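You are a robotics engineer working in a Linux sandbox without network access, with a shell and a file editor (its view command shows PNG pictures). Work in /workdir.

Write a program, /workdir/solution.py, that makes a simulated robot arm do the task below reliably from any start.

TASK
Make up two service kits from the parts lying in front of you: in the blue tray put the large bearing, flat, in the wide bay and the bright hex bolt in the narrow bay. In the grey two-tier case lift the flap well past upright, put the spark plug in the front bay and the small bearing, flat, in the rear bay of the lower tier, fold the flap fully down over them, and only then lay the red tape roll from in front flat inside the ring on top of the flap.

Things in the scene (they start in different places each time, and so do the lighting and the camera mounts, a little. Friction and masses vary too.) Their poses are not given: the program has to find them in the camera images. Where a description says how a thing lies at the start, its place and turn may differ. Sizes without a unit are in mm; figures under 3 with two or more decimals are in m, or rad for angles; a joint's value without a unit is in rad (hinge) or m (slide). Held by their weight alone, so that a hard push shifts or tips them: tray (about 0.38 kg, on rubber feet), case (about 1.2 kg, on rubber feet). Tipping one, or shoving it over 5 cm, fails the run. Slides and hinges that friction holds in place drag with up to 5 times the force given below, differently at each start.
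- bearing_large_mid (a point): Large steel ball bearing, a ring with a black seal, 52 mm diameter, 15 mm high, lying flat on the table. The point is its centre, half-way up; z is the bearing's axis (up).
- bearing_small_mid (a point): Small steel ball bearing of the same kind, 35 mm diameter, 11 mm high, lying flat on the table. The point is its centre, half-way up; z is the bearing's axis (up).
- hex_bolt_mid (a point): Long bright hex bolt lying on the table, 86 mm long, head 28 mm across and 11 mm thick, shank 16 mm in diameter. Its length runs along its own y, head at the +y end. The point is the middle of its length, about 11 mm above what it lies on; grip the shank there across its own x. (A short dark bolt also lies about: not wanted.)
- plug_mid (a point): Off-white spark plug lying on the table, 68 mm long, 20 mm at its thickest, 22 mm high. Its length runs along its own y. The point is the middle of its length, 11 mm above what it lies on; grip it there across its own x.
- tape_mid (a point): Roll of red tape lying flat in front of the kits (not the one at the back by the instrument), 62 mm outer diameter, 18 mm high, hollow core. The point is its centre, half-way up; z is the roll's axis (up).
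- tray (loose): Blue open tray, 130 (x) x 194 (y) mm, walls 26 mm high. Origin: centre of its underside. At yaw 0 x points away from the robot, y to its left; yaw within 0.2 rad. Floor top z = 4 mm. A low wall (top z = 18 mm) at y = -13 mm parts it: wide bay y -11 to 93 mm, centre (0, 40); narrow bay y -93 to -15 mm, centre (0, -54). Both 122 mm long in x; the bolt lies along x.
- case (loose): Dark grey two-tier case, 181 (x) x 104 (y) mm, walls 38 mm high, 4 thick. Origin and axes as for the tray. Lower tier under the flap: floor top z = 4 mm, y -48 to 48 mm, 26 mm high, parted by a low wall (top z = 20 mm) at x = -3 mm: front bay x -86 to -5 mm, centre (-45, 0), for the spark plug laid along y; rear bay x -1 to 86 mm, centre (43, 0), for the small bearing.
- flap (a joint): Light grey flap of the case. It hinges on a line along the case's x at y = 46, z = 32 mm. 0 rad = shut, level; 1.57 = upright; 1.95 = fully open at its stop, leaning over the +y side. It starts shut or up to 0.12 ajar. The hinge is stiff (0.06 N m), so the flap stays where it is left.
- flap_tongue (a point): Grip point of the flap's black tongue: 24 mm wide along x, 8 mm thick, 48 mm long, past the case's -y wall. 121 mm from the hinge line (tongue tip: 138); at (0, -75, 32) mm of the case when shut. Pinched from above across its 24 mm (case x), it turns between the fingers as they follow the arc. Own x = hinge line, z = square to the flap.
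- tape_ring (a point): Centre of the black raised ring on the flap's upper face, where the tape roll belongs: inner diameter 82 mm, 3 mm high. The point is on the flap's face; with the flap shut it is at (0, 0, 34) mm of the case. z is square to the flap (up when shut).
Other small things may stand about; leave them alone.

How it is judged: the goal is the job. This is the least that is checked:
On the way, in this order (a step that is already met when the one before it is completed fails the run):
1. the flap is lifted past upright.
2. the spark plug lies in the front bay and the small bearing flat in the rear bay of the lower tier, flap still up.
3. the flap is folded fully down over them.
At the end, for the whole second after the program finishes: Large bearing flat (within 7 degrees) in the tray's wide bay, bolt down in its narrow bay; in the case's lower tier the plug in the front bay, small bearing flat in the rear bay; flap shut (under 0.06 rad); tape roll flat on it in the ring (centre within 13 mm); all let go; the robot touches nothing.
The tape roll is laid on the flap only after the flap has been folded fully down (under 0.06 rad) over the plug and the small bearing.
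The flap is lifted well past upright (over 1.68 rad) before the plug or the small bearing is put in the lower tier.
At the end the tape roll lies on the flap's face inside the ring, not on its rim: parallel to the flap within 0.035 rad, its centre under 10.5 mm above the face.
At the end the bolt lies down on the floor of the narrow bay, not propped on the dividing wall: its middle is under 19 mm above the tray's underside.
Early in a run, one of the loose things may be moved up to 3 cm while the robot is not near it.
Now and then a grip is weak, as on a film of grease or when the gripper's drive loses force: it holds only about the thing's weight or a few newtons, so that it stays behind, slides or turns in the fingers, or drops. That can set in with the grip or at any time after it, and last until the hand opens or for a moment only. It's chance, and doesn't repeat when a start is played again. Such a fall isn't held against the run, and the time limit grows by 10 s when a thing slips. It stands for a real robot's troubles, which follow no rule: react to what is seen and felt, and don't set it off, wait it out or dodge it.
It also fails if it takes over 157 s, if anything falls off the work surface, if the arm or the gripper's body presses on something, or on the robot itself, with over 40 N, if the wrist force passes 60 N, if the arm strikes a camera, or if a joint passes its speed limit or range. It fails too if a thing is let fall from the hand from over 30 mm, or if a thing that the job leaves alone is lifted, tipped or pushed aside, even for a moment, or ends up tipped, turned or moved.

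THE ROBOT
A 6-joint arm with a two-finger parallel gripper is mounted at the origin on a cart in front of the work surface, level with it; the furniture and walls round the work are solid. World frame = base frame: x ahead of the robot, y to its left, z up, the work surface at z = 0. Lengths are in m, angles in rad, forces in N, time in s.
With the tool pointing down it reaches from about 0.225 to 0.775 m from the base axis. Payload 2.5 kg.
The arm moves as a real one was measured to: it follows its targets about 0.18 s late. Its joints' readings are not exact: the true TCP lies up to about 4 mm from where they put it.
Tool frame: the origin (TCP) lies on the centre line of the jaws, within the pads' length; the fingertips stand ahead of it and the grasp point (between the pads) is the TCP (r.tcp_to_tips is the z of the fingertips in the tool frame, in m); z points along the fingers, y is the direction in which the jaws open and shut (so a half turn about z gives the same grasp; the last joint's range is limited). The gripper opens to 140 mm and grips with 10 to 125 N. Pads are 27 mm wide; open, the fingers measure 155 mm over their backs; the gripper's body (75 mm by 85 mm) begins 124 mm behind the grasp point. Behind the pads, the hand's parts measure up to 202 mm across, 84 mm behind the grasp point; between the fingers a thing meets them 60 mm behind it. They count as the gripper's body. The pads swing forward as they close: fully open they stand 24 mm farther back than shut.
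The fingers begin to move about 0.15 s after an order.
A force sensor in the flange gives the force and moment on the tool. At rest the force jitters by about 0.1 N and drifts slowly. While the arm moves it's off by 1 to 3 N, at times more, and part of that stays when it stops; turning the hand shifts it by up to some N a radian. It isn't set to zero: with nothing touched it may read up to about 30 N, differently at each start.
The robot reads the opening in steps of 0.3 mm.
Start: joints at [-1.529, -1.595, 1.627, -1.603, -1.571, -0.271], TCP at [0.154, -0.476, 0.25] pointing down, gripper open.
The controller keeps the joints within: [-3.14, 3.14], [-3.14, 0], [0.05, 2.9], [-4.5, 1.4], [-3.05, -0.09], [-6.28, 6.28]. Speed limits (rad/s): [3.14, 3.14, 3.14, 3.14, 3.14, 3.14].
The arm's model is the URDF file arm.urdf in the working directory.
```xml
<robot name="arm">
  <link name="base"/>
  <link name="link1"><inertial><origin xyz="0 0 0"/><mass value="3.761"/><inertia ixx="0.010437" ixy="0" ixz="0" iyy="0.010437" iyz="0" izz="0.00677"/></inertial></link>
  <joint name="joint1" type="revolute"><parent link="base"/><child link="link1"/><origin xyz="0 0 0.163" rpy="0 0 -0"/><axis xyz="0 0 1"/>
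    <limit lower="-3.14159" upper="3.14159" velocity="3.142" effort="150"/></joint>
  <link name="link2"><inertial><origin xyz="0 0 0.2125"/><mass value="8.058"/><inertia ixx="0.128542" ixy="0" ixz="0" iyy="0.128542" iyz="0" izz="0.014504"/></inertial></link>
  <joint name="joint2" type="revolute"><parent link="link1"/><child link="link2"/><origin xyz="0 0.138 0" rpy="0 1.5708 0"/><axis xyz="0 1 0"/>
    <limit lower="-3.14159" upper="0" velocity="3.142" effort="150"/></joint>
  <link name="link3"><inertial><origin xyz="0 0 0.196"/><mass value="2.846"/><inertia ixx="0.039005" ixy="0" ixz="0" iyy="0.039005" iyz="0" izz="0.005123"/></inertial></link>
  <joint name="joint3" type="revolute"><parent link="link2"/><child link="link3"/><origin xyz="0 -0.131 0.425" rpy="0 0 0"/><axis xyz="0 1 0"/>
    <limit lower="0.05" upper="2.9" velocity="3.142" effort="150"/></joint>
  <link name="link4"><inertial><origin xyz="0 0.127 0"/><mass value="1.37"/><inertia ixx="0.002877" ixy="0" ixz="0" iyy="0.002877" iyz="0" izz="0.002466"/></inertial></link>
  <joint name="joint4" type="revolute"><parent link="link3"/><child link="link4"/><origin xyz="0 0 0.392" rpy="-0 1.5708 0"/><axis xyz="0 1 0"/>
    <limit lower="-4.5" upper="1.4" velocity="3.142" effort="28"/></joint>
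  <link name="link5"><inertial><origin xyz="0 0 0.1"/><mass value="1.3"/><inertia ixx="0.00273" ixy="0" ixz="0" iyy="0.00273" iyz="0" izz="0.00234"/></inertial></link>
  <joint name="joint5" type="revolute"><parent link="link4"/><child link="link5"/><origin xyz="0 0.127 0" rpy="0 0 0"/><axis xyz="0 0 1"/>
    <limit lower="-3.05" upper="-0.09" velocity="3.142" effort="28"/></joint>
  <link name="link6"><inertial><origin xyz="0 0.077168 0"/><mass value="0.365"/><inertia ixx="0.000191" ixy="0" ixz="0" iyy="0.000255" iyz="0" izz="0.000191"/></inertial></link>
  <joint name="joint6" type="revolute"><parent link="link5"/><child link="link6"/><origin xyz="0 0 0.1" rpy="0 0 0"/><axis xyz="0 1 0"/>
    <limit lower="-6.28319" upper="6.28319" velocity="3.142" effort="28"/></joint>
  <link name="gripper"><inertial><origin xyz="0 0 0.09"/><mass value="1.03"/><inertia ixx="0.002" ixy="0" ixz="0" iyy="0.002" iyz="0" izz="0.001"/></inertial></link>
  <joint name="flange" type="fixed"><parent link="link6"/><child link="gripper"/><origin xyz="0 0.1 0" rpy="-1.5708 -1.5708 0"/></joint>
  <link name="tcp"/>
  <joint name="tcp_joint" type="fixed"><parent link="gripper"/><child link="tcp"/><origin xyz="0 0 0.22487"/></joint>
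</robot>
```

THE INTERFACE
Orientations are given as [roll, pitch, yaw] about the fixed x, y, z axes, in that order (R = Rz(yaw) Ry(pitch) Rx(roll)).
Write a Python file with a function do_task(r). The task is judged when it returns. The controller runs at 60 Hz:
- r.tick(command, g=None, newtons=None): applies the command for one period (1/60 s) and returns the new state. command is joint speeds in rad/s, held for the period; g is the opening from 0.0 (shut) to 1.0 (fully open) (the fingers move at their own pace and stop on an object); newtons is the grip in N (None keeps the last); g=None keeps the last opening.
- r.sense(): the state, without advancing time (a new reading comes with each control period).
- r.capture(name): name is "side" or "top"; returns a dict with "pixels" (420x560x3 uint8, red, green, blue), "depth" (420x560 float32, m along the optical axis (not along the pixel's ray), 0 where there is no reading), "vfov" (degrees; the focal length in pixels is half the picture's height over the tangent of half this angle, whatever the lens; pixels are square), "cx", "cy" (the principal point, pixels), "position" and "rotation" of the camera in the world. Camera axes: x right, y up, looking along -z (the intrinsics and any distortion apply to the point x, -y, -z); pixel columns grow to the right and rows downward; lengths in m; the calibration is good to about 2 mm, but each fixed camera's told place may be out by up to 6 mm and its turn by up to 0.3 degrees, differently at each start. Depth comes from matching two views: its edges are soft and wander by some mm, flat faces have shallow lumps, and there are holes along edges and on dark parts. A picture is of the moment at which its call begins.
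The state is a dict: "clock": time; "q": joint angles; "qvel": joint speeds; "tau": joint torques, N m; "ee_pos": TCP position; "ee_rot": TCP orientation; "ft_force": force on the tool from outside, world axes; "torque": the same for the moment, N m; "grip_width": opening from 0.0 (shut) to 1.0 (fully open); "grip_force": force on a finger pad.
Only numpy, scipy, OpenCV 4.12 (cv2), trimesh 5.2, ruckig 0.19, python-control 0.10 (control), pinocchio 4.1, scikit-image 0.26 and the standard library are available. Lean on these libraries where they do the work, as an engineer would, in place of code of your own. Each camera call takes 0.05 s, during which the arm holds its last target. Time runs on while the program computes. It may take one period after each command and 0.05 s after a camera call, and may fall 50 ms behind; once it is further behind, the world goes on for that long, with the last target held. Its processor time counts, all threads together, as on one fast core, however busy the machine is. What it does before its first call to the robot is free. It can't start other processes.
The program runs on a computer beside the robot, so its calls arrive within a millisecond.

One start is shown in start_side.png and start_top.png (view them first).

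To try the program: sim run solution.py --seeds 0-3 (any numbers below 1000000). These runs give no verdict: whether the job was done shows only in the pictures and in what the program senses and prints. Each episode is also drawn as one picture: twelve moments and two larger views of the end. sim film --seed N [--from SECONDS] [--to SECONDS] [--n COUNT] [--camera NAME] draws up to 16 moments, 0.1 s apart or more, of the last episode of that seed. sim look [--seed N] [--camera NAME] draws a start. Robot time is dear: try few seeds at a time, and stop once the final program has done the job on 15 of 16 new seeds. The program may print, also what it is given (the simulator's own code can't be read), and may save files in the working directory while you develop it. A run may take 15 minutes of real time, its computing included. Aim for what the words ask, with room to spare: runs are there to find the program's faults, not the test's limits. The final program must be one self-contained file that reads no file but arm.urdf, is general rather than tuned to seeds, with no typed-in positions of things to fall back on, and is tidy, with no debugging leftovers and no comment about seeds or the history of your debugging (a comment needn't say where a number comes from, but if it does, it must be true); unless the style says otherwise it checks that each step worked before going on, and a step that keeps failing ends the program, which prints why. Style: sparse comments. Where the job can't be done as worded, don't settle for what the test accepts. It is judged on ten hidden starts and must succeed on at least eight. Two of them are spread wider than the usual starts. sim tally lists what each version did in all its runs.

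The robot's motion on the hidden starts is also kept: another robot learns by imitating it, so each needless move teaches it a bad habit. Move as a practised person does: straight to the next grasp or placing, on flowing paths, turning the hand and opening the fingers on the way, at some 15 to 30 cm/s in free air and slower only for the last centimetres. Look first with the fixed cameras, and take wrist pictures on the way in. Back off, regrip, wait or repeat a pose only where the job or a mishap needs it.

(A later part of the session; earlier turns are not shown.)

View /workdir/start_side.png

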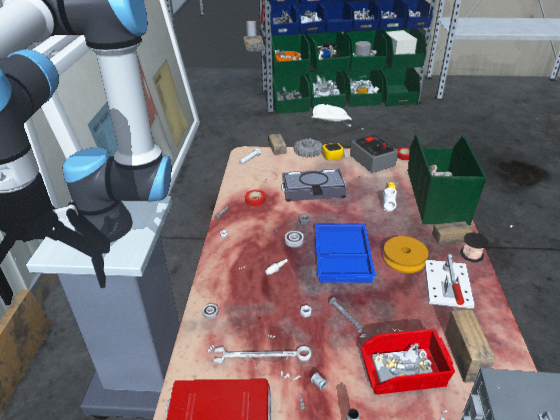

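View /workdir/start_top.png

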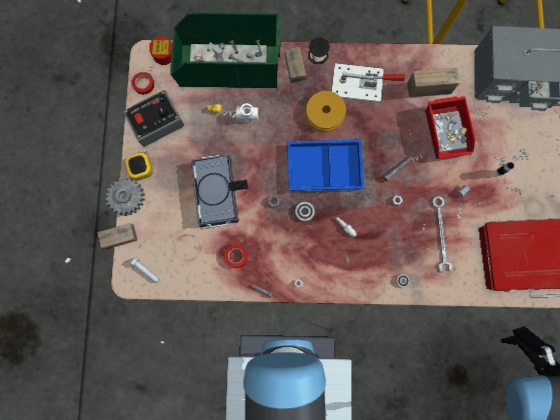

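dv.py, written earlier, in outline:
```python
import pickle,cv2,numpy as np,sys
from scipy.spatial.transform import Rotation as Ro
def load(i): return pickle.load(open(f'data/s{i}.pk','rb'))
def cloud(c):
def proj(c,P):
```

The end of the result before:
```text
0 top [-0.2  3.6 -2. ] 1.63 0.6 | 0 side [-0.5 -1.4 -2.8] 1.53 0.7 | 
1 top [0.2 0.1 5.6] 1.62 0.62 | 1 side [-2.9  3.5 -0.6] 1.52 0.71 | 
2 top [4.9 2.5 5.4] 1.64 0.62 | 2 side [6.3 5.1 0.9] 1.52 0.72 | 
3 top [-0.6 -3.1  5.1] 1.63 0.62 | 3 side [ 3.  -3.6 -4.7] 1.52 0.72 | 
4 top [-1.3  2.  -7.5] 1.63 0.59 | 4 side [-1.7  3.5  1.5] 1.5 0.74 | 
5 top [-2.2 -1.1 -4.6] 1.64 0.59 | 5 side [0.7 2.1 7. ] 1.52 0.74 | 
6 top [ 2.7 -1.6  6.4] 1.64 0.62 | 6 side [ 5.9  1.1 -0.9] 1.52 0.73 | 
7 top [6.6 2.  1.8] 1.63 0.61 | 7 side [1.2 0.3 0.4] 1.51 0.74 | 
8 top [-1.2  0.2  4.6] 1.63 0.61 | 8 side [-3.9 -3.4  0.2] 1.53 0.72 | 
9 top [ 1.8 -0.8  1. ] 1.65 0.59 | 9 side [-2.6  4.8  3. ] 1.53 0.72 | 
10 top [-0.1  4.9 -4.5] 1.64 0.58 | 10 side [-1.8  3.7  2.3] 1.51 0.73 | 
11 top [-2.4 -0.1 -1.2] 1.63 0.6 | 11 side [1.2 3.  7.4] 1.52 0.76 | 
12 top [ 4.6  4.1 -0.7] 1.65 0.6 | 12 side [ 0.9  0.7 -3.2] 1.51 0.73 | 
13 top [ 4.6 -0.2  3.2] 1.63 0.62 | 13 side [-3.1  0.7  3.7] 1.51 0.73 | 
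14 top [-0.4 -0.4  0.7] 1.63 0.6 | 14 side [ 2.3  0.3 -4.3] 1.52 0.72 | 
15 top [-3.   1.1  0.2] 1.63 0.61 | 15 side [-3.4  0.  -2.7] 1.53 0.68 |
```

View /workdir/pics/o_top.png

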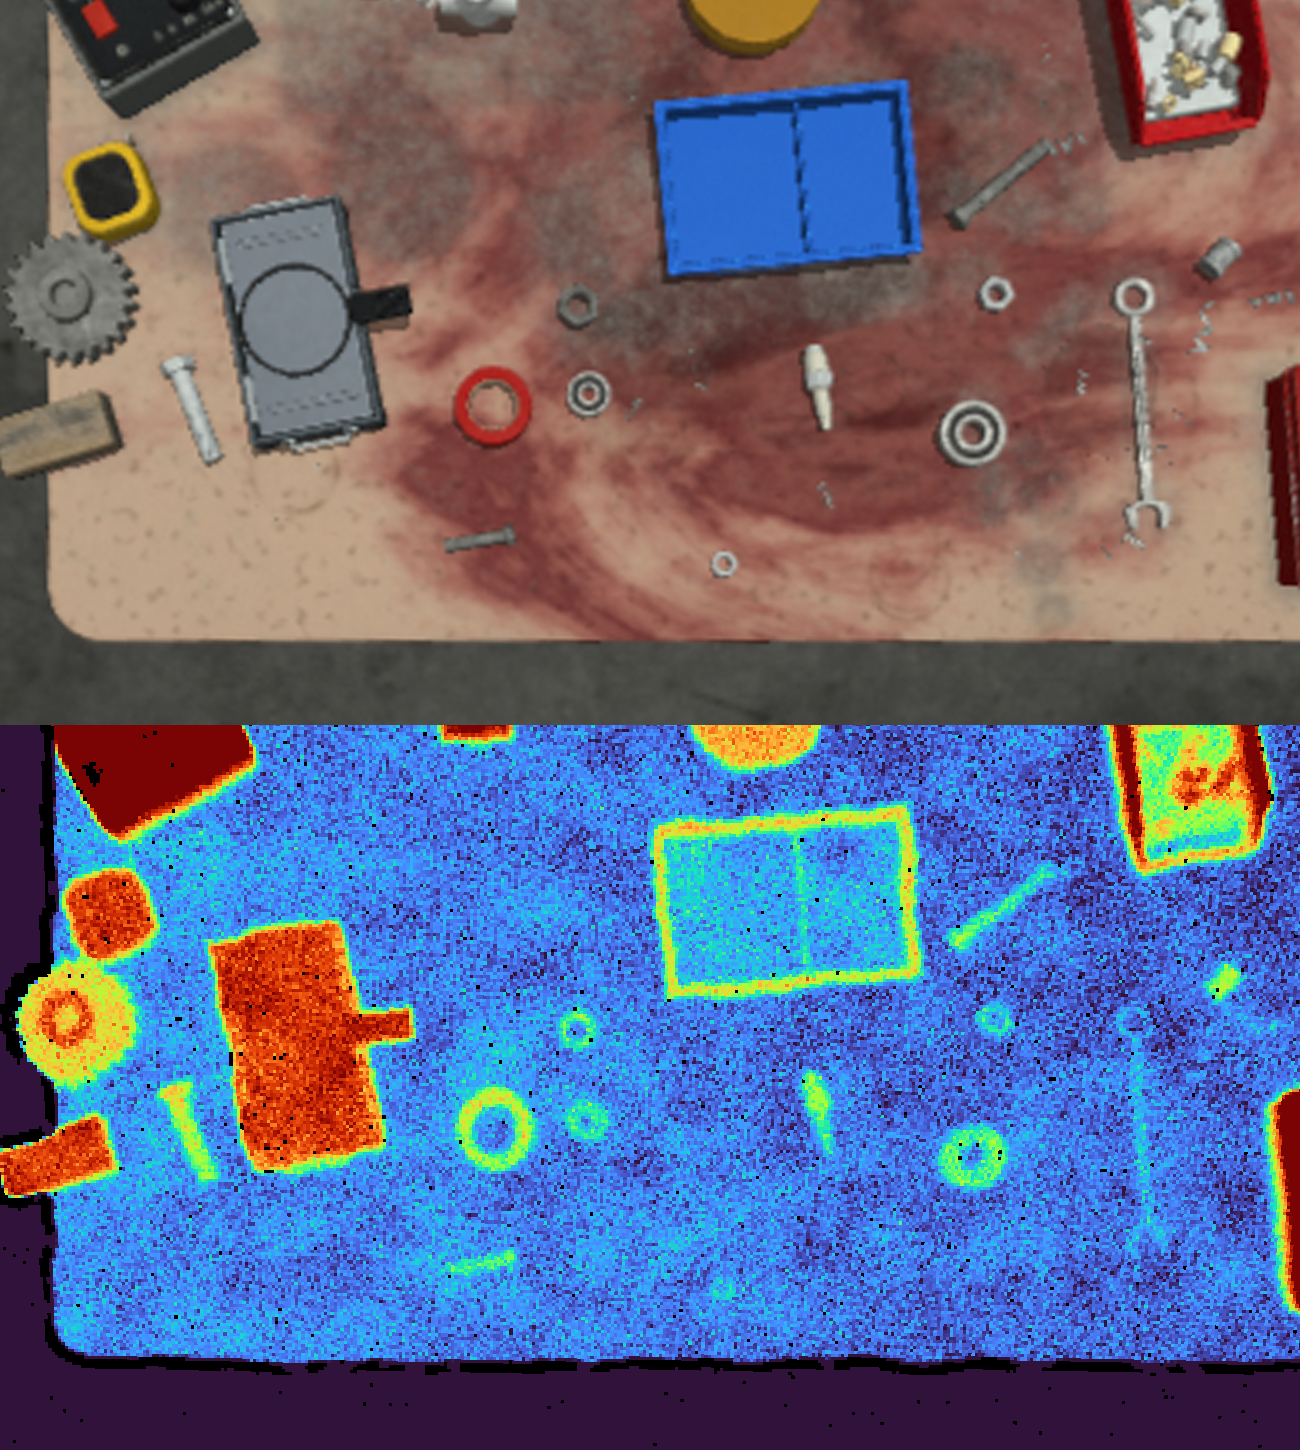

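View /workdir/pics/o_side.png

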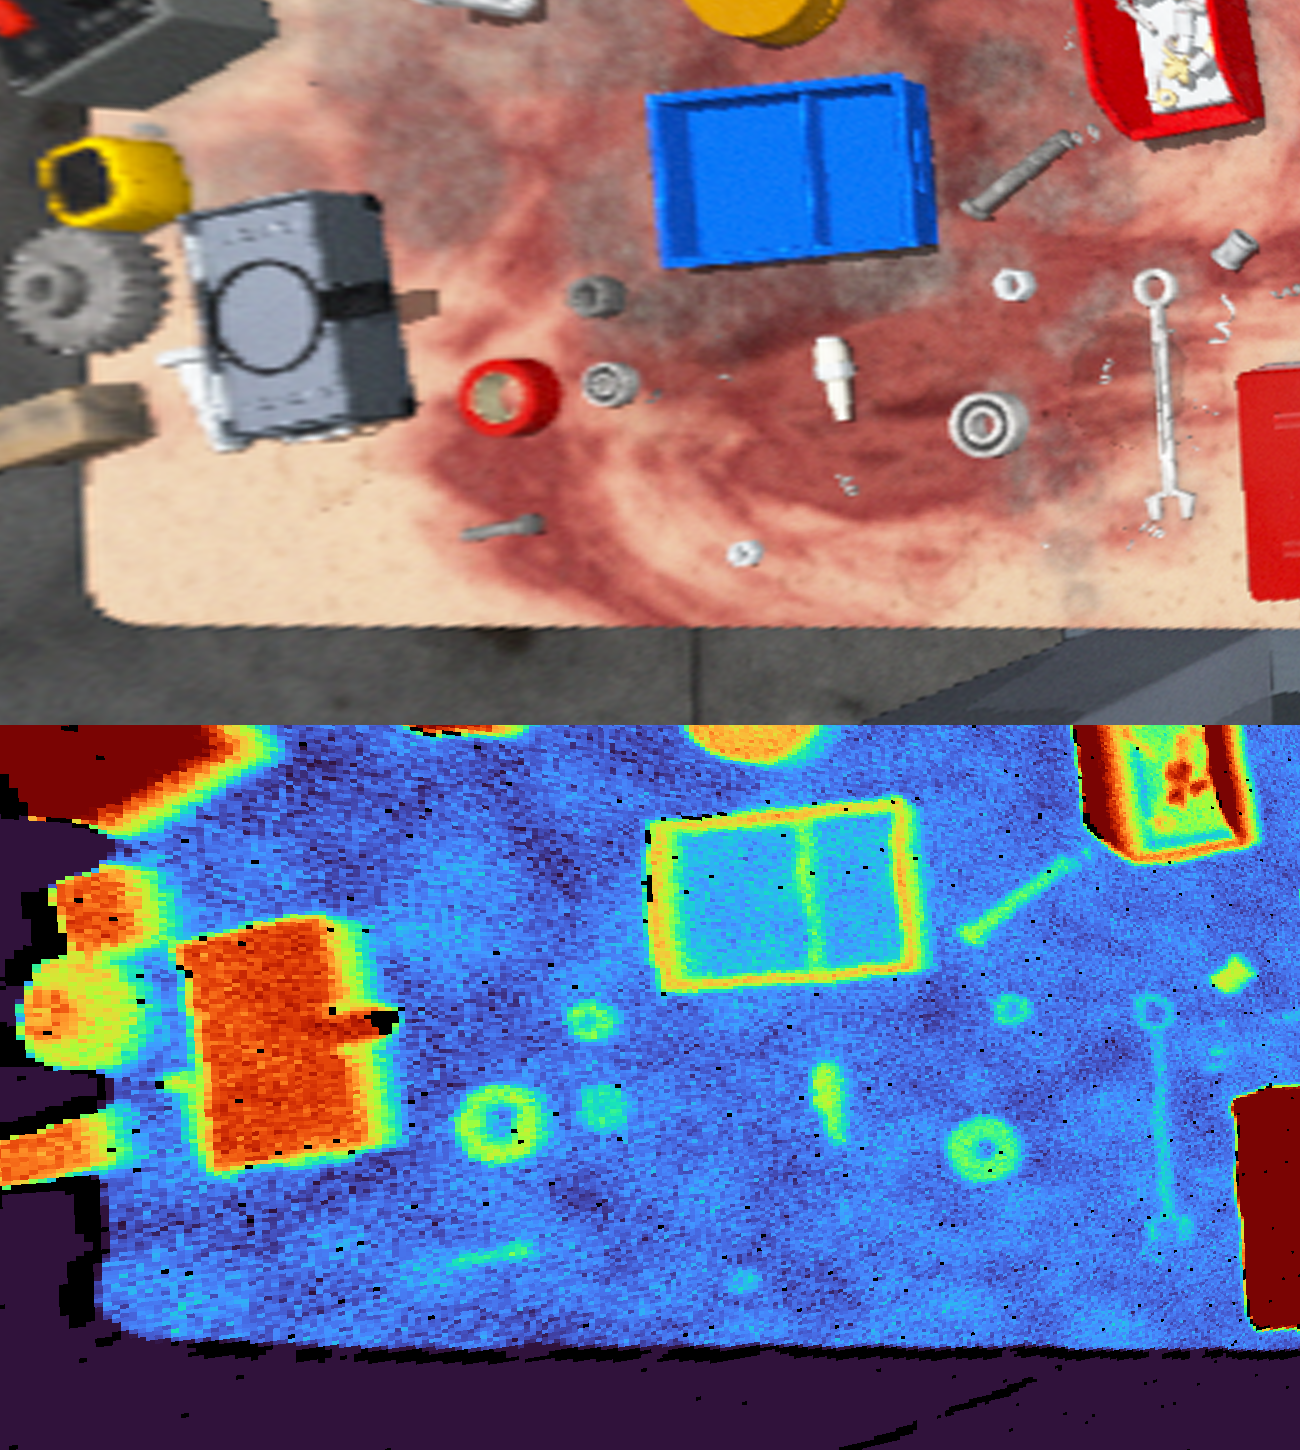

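```bash
cd /workdir; cat > exp1.py <<'E'
import numpy as np, pickle, time, pinocchio as pin
from scipy.spatial.transform import Rotation as Ro
M=pin.buildModelFromUrdf('arm.urdf');D=M.createData();F=M.getFrameId('tcp')
def ik(q,p,yaw):
    R=Ro.from_euler('xyz',[np.pi,0,yaw]).as_matrix()
    for _ in range(3):
        J=pin.computeFrameJacobian(M,D,q,F,pin.LOCAL_WORLD_ALIGNED);pin.framesForwardKinematics(M,D,q);T=D.oMf[F]
        q=q+np.linalg.solve(J,np.r_[p-T.translation,pin.log3(R@T.rotation.T)])
    return q
def do_task(r):
    s=r.sense();q=s['q'].copy();P=np.r_[s['ee_pos'],s['ee_rot'][2]];log=[];caps=[]
    def cap():
        caps.append((r.sense(),{n:r.capture(n) for n in('top','side')}))
    def tick(p,g=None,n=None):
        nonlocal q,P
        q2=ik(q,p[:3],p[3]);s=r.tick((q2-q)*60,g,n);q=q2;P=p.copy();log.append((s,q,P,g));return s
    def move(G,T,g=None,capat=None):
        A=P.copy();G=np.array(G);n=int(T*60)
        for i in range(1,n+1):
            u=i/n;tick(A+(G-A)*(10*u**3-15*u**4+6*u**5),g)
            if i==capat: caps.append((r.sense(),{'top':r.capture('top')}))
    def wait(T,g=None,n=None):
        for i in range(int(T*60)):s=tick(P,g,n)
        return s
    cap()
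    X,Y=.385,-.02
    move([X,Y,.12,-1.57],2.5,capat=75);wait(.6);cap()
    wait(1.5,0.,30);cap()
    for g,v in((0.,.01),(.4,.02)):
        move([X,Y,.032,-1.57],1,g);s=wait(.5);f0=s['ft_force'][2]
        while s['ft_force'][2]-f0<3 and P[2]>-.01: s=tick(P-[0,0,v/60,0])
        print('g',g,'contact z',s['ee_pos'][2],'cmd',P[2]);
        s=tick(P+[0,0,v*.1,0]);s=wait(.4);print(s['ee_pos'][2],s['ft_force'][2]-f0);cap()
        move([X,Y,.04,-1.57],.5)
    move([X,Y,.15,0],1.5,1.);wait(.4);cap()
    move([.55,-.15,.15,0],1.5,.3);wait(.4);cap()
    move([.55,.25,.15,0],2,.3);wait(.4);cap()
    pickle.dump((log,caps),open('data/e1.pkl','wb'))
E
sim run exp1.py --seeds 1; ls pics . ; sim look --seed 1 --camera foo
```

```text
seed 1: ran (20.02 s)
  peaks (forces smoothed over 0.04 s; joint_speed as a share of its limit): {'wrist_N': 55.29, 'joint_speed': 0.6}
  printed:
    g 0.0 contact z 0.020205821788515276 cmd 0.01850000000000007
    0.02007862880249108 24.391730531521542
    g 0.4 contact z 0.01774552446791688 cmd 0.014333333333333271
    0.017464666450818584 45.16416651905948
seed 1 drawn, picture: /workdir/pics/film_17_1.png
1 run
.:
arm.urdf
cap.py
data
dv.py
exp1.py
pics
start_side.png
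start_top.png
v.py

pics:
film_17_1.png
m0.png
m1.png
o_side.png
o_top.png
refused: cameras: side, top
```

```bash
cd /workdir; python3 -c "import matplotlib" ; cat > a1.py <<'E'
import pickle,numpy as np,cv2
np.set_printoptions(precision=4,suppress=True,linewidth=160)
log,caps=pickle.load(open('data/e1.pkl','rb'))
t=np.array([l[0]['clock'] for l in log]);q=np.array([l[0]['q'] for l in log]);qc=np.array([l[1] for l in log])
for i in range(60,105): print(round(t[i],3),qc[i,0].round(4),q[i,0].round(4),log[i][0]['qvel'][0].round(3),log[i][0]['ft_force'])
print('end err',q[184]-qc[184])
for i in range(140,186,3): print(round(t[i],3),(log[i][0]['ee_pos']-log[i][2][:3])*1000,log[i][0]['ft_force'])
for i in range(186,276,3): print(round(t[i],3),log[i][0]['grip_width']*140,log[i][0]['grip_force'])
for i in range(425,490,2): print(round(t[i],3),log[i][2][2]*1000,log[i][0]['ee_pos']*1000,log[i][0]['ft_force'])
ims=[np.hstack([c['top']['pixels'],c['side']['pixels']]) for s,c in caps if 'side' in c]
cv2.imwrite('pics/a.png',np.vstack([ims[i] for i in(1,3,5,6,7)])[...,::-1])
E
python3 a1.py
```

View /workdir/pics/a.png

View /workdir/pics/film_17_1.png

```text
1.117 -1.299 -1.3875 0.462 [-0.7184 -5.2493 -2.1158]
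1.133 -1.2881 -1.3796 0.478 [-1.2791 -4.7396 -1.8371]
1.15 -1.2769 -1.3715 0.497 [-1.4036 -5.6303 -3.5359]
1.167 -1.2654 -1.3631 0.513 [-1.4314 -5.295  -2.8013]
1.183 -1.2536 -1.3544 0.532 [-1.5699 -5.0619 -2.1535]
1.2 -1.2415 -1.3454 0.548 [-0.2893 -4.9647 -2.1549]
1.217 -1.229 -1.3361 0.568 [-0.2864 -4.8411 -1.645 ]
1.233 -1.2162 -1.3265 0.584 [-0.7569 -4.3777 -1.9136]
1.25 -1.2032 -1.3166 0.602 [-0.1218 -5.1824 -1.0681]
1.267 -1.1898 -1.3064 0.623 [-0.0703 -4.511  -1.1139]
1.283 -1.1761 -1.2958 0.641 [ 0.1275 -4.2934 -0.9497]
1.3 -1.1621 -1.285 0.66 [-0.895  -5.0002  0.3132]
1.317 -1.1478 -1.2738 0.678 [-0.26   -5.4762 -0.1541]
1.333 -1.1333 -1.2624 0.697 [ 0.6921 -5.2433 -0.651 ]
1.35 -1.1185 -1.2506 0.714 [-0.5564 -5.0853 -1.2192]
1.417 -1.1034 -1.2015 0.709 [ 1.8639 -2.7724 -2.5428]
1.433 -1.0881 -1.1902 0.651 [ 3.3702 -0.9756 -4.0754]
1.45 -1.0726 -1.1797 0.605 [ 1.8616 -2.2902 -2.8444]
1.467 -1.0569 -1.1697 0.592 [ 0.6015 -3.4794 -2.9502]
1.483 -1.041 -1.1598 0.601 [ 0.0704 -4.7506 -0.7002]
1.5 -1.0249 -1.1496 0.622 [-0.8375 -5.5354 -2.1274]
1.517 -1.0087 -1.139 0.654 [-0.7677 -6.2778 -1.0881]
1.533 -0.9923 -1.1278 0.686 [-1.4223 -4.5348 -1.0893]
1.55 -0.9758 -1.1161 0.72 [-0.9315 -4.7955 -1.3813]
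1.567 -0.9593 -1.1039 0.753 [-1.1647 -5.0583 -2.4533]
1.583 -0.9427 -1.0911 0.783 [-1.303  -4.394  -2.8552]
1.6 -0.926 -1.0778 0.812 [-1.7031 -3.9174 -2.9239]
1.617 -0.9094 -1.064 0.839 [-1.7962 -3.2389 -2.6652]
1.633 -0.8927 -1.0498 0.861 [-1.6557 -4.064  -2.5341]
1.65 -0.8761 -1.0353 0.881 [-1.5397 -3.6633 -2.2487]
1.667 -0.8596 -1.0204 0.9 [-2.1545 -3.9065 -2.0049]
1.683 -0.8431 -1.0053 0.916 [-1.418  -5.1184 -1.8507]
1.7 -0.8267 -0.99 0.928 [-1.7927 -5.8991 -2.324 ]
1.717 -0.8105 -0.9744 0.939 [-1.5802 -5.4007 -2.1288]
1.733 -0.7945 -0.9586 0.949 [-0.9876 -4.1186 -2.1838]
1.75 -0.7786 -0.9428 0.955 [-1.3156 -4.5906 -2.5006]
1.767 -0.7629 -0.9268 0.959 [-1.7091 -4.2373 -1.7793]
1.783 -0.7474 -0.9108 0.962 [-1.7259 -4.2432 -1.1069]
1.8 -0.7322 -0.8948 0.964 [-1.6934 -3.9238 -0.4799]
1.817 -0.7172 -0.8787 0.963 [-0.6818 -3.9779 -0.9306]
1.833 -0.7025 -0.8627 0.96 [-0.7925 -4.552  -0.0937]
1.85 -0.6881 -0.8468 0.955 [ 0.0286 -4.1309  0.777 ]
1.867 -0.674 -0.8309 0.949 [-0.9977 -4.3388  1.1787]
1.883 -0.6602 -0.8151 0.942 [-1.3782 -3.8491 -0.1366]
1.9 -0.6467 -0.7995 0.934 [ 0.1079 -4.5302 -0.7835]
end err [-0. -0.  0.  0. -0. -0.]
2.5 [-4.3647 -8.969   2.5441] [-1.1844 -4.3795 -2.046 ]
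2.55 [-3.1633 -6.4399  1.8166] [-1.179  -4.5985 -2.0769]
2.6 [-2.1485 -4.3282  1.2173] [-1.5185 -4.5297 -2.2792]
2.65 [-1.3669 -2.7142  0.7557] [-1.3321 -4.6966 -1.2868]
2.7 [-0.8232 -1.6207  0.4745] [-1.6415 -5.0436 -1.5747]
2.75 [-0.49   -0.9436  0.2893] [-1.3024 -5.1717 -1.9564]
2.8 [-0.2858 -0.5409  0.1633] [-1.7538 -4.8461 -1.9518]
2.85 [-0.1729 -0.3106  0.0872] [-1.3993 -4.9629 -1.7117]
2.9 [-0.0989 -0.1725  0.0497] [-1.9133 -5.0133 -2.1585]
2.95 [-0.0534 -0.1067  0.034 ] [-1.8912 -5.0427 -2.0999]
3.0 [-0.0352 -0.0625  0.0183] [-2.4047 -5.0772 -1.6411]
3.05 [-0.0179 -0.028   0.0102] [-1.8857 -5.0983 -1.7876]
3.1 [-0.0071 -0.0227  0.0139] [-2.2599 -4.9333 -1.5609]
3.15 [-0.0057 -0.0049  0.0053] [-1.7732 -5.0471 -1.7073]
3.2 [-0.0039 -0.0052  0.0021] [-1.7634 -4.7903 -1.711 ]
3.25 [ 0.0004 -0.0023  0.0077] [-1.5532 -4.9391 -1.8923]
3.367 139.95399999999998 0.0
3.417 139.95399999999998 0.0
3.467 139.95399999999998 0.0
3.517 137.66799999999998 0.0
3.567 125.98399999999997 0.0
3.617 113.53799999999998 0.0
3.667 101.09199999999998 0.0
3.717 88.39199999999998 0.0
3.767 75.94599999999998 0.0
3.817 63.49999999999999 0.0
3.867 51.053999999999995 0.0
3.917 38.60799999999999 0.0
3.967 25.907999999999998 0.0
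4.017 13.461999999999998 0.0
4.067 1.778 0.0
4.117 0.0 0.0
4.167 0.0 0.0
4.217 0.0 0.0
4.267 0.0 0.0
4.317 0.0 0.0
4.367 0.0 0.0
4.417 0.0 0.0
4.467 0.0 0.0
4.517 0.0 0.0
4.567 0.0 0.0
4.617 0.0 0.0
4.667 0.0 0.0
4.717 0.0 0.0
4.767 0.0 0.0
4.817 0.0 0.0
7.45 22.000000000000046 [385.0056 -19.9999  23.7117] [-1.6677 -5.1886 -1.3584]
7.483 21.666666666666718 [385.006  -20.      23.3778] [-1.9323 -4.9762 -1.2975]
7.517 21.333333333333385 [384.9961 -19.9958  23.0379] [-2.133  -5.1108 -0.9928]
7.55 21.000000000000053 [385.0032 -20.0035  22.7136] [-1.8816 -5.2993 -1.4491]
7.583 20.66666666666672 [385.0008 -20.0025  22.3758] [-1.8482 -5.2712 -1.2297]
7.617 20.33333333333339 [384.9996 -20.002   22.0425] [-1.9425 -4.7406 -1.8808]
7.65 20.00000000000006 [385.0003 -19.9976  21.7061] [-1.2078 -5.5184 -1.4768]
7.683 19.66666666666673 [385.003  -19.9987  21.3737] [-1.1238 -5.7079 -1.1349]
7.717 19.333333333333396 [385.0066 -20.0008  21.0414] [-1.0844 -5.0978 -0.8982]
7.75 19.000000000000064 [385.014  -20.0035  20.7192] [-1.0801 -5.8044 -0.7203]
7.783 18.666666666666735 [385.0015 -19.9981  20.373 ] [-1.2197 -5.6446 -1.0276]
7.817 19.50000000000007 [385.064  -20.0123  20.1028] [-6.0259 -3.2519 15.306 ]
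7.85 19.50000000000007 [385.1626 -20.0481  20.0378] [-12.1324  -0.6864  28.0494]
7.883 19.50000000000007 [385.1762 -20.0516  20.0419] [-12.6121  -0.9098  28.0669]
7.917 19.50000000000007 [385.177  -20.0458  20.0511] [-12.3912  -1.1215  26.2814]
7.95 19.50000000000007 [385.1868 -20.049   20.0715] [-11.7395  -1.3593  25.1279]
7.983 19.50000000000007 [385.1766 -20.0357  20.0667] [-11.5302  -1.6724  24.4294]
8.017 19.50000000000007 [385.1718 -20.0425  20.0704] [-11.2798  -1.5699  24.1951]
8.05 19.50000000000007 [385.17   -20.037   20.0736] [-11.0878  -1.3049  23.5614]
8.083 19.50000000000007 [385.1677 -20.0365  20.0724] [-10.8652  -1.8077  23.4968]
8.117 19.50000000000007 [385.1677 -20.0365  20.0724] [-11.1757  -1.7724  23.44  ]
8.15 19.50000000000007 [385.1677 -20.0365  20.0724] [-10.9408  -1.5586  23.1943]
8.183 19.50000000000007 [385.1606 -20.0377  20.0743] [-10.4059  -1.6265  22.9811]
8.217 19.50000000000007 [385.1622 -20.0384  20.0786] [-10.8049  -1.4894  22.6874]
8.35 19.55482864197538 [385.1619 -20.0388  20.0743] [-10.737   -1.7773  22.8907]
8.383 19.893923950617353 [385.1684 -20.0368  20.0792] [-10.6736  -1.6336  22.842 ]
8.417 20.687360000000066 [385.1634 -20.0347  20.088 ] [-10.2293  -1.9486  21.5912]
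8.45 21.998307160493887 [385.127  -20.0242  20.119 ] [-8.0126 -2.4864 15.4535]
8.483 23.80246913580252 [385.0583 -20.0003  20.211 ] [-3.9487 -4.3383  3.6527]
8.517 26.00752000000005 [384.995  -19.975   20.4433] [-1.7098 -5.1515 -1.3914]
8.55 28.47254123456794 [384.9505 -19.9709  21.0588] [-1.4206 -4.8347 -1.5218]
8.583 31.02745876543213 [384.9041 -19.9514  22.0437] [-1.4451 -4.8716 -2.4248]
8.617 33.49248000000002 [384.9019 -19.9556  23.4095] [-1.6245 -4.5415 -2.6802]
```

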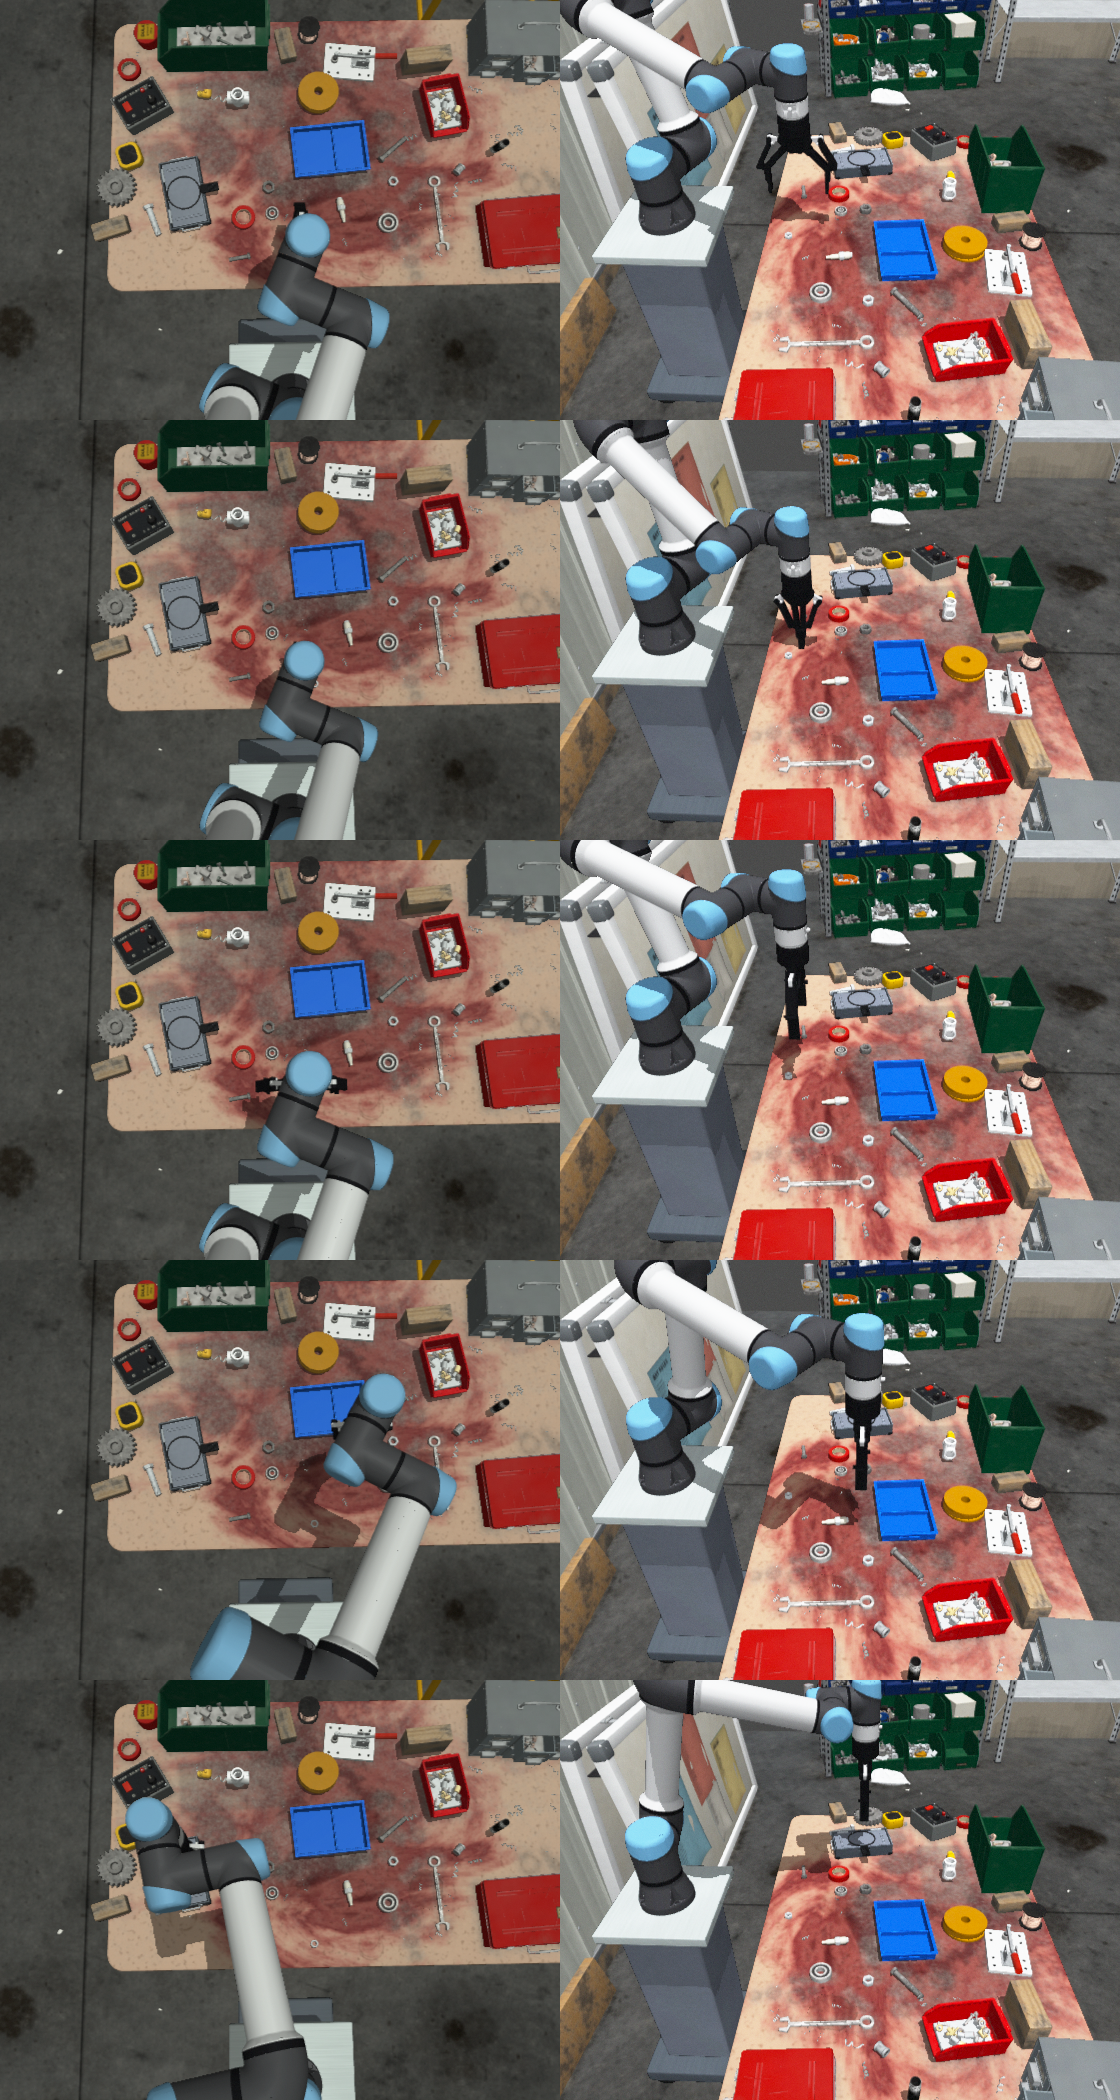

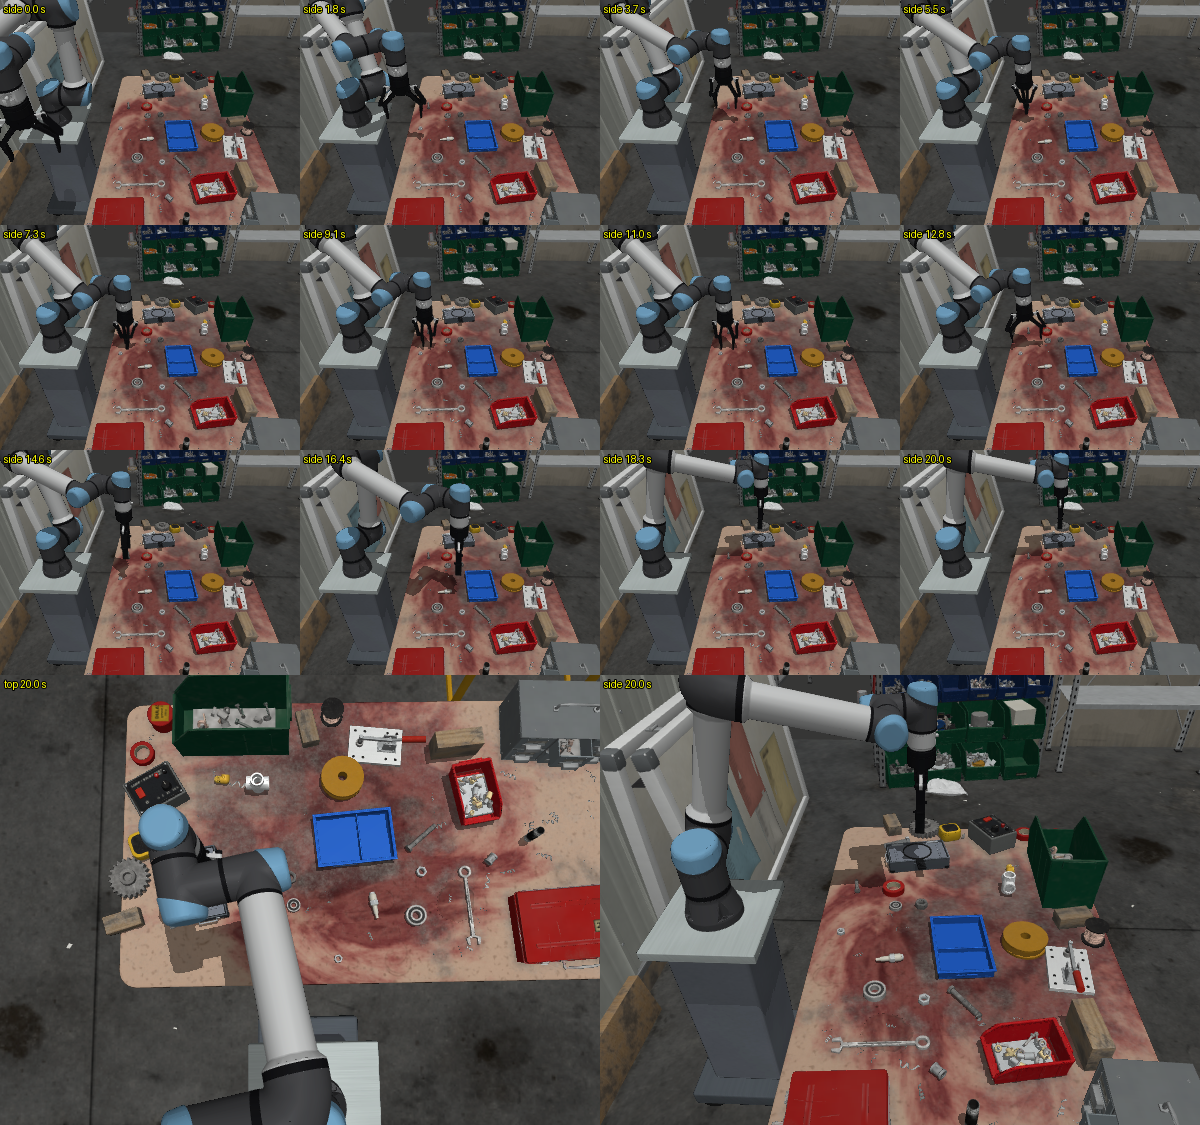

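```bash
cd /workdir; cat > a2.py <<'E'
import pickle,numpy as np,cv2
from dv import *
log,caps=pickle.load(open('data/e1.pkl','rb'))
rows=[[],[],[]]
for s,c in [caps[i] for i in (1,2,4,6,7,8)]:
    t=c['top'];P=cloud(t);u,v=proj(t,s['ee_pos']+[0,0,.38]).astype(int)
    v=min(v,385)
    rows[0].append(cv2.resize(t['pixels'][v-35:v+35,u-35:u+35,::-1],None,fx=4,fy=4,interpolation=cv2.INTER_NEAREST))
    H=P[v-35:v+35,u-35:u+35,2]-s['ee_pos'][2]
    print(np.nanmedian(H[30:40,30:40]))
    rows[1].append(cv2.resize(cv2.applyColorMap(np.clip(np.nan_to_num((H-.34)/.05*255),0,255).astype(np.uint8),cv2.COLORMAP_TURBO),None,fx=4,fy=4,interpolation=cv2.INTER_NEAREST))
# hand outline on the plane y = tcp y
o=[]
for s,c in [caps[i] for i in (2,3,5,6)]:
    Z,X=np.mgrid[.24:-.04:-.0005,-.105:.105:.0005]
    im=cv2.remap(c['side']['pixels'][...,::-1],proj(c['side'],np.stack([X,0*X,Z],-1)+s['ee_pos']),None,cv2.INTER_CUBIC)
    im=(255*(im/255)**.6).astype(np.uint8);im[::40,:,1]=255;im[:,10::40,1]=255;o.append(im)
cv2.imwrite('pics/a.png',np.vstack([np.hstack(rows[0]),np.hstack(rows[1]),np.hstack(o)]))
E
python3 a2.py
cat > a3.py <<'E'
from dv import *
d=load(0)[0]
def win(c,x,y,z,h=.06,res=.0004):
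    X,Y=np.meshgrid(np.arange(x+h,x-h,-res)[:int(2*h/res)],np.arange(y+h,y-h,-res)[:int(2*h/res)],indexing='ij')
    im=cv2.remap(c['pixels'][...,::-1],proj(c,np.stack([X,Y,0*X+z],-1)),None,cv2.INTER_CUBIC);return im
L=[(.8-r*.0008,.52-c*.0008) for c,r in((972,432),(589,394),(190,408),(818,386),(492,405))]
a=np.vstack([np.hstack([win(d[n],x,y,.01) for x,y in L]) for n in d])
b=np.hstack([win(d['top'],.543,.282,.034,.12,.00032),win(d['top'],.657,-.11,.02,.12,.00032)])
cv2.imwrite('pics/b.png',np.vstack([a,cv2.resize(b,(a.shape[1],750))]))
E
python3 a3.py
```

View /workdir/pics/a.png

View /workdir/pics/b.png

```text
0.37769604325879674
0.37756785752914546
0.37765882283285346
0.37774624100826315
0.3759339571179754
0.37848984906045974
```

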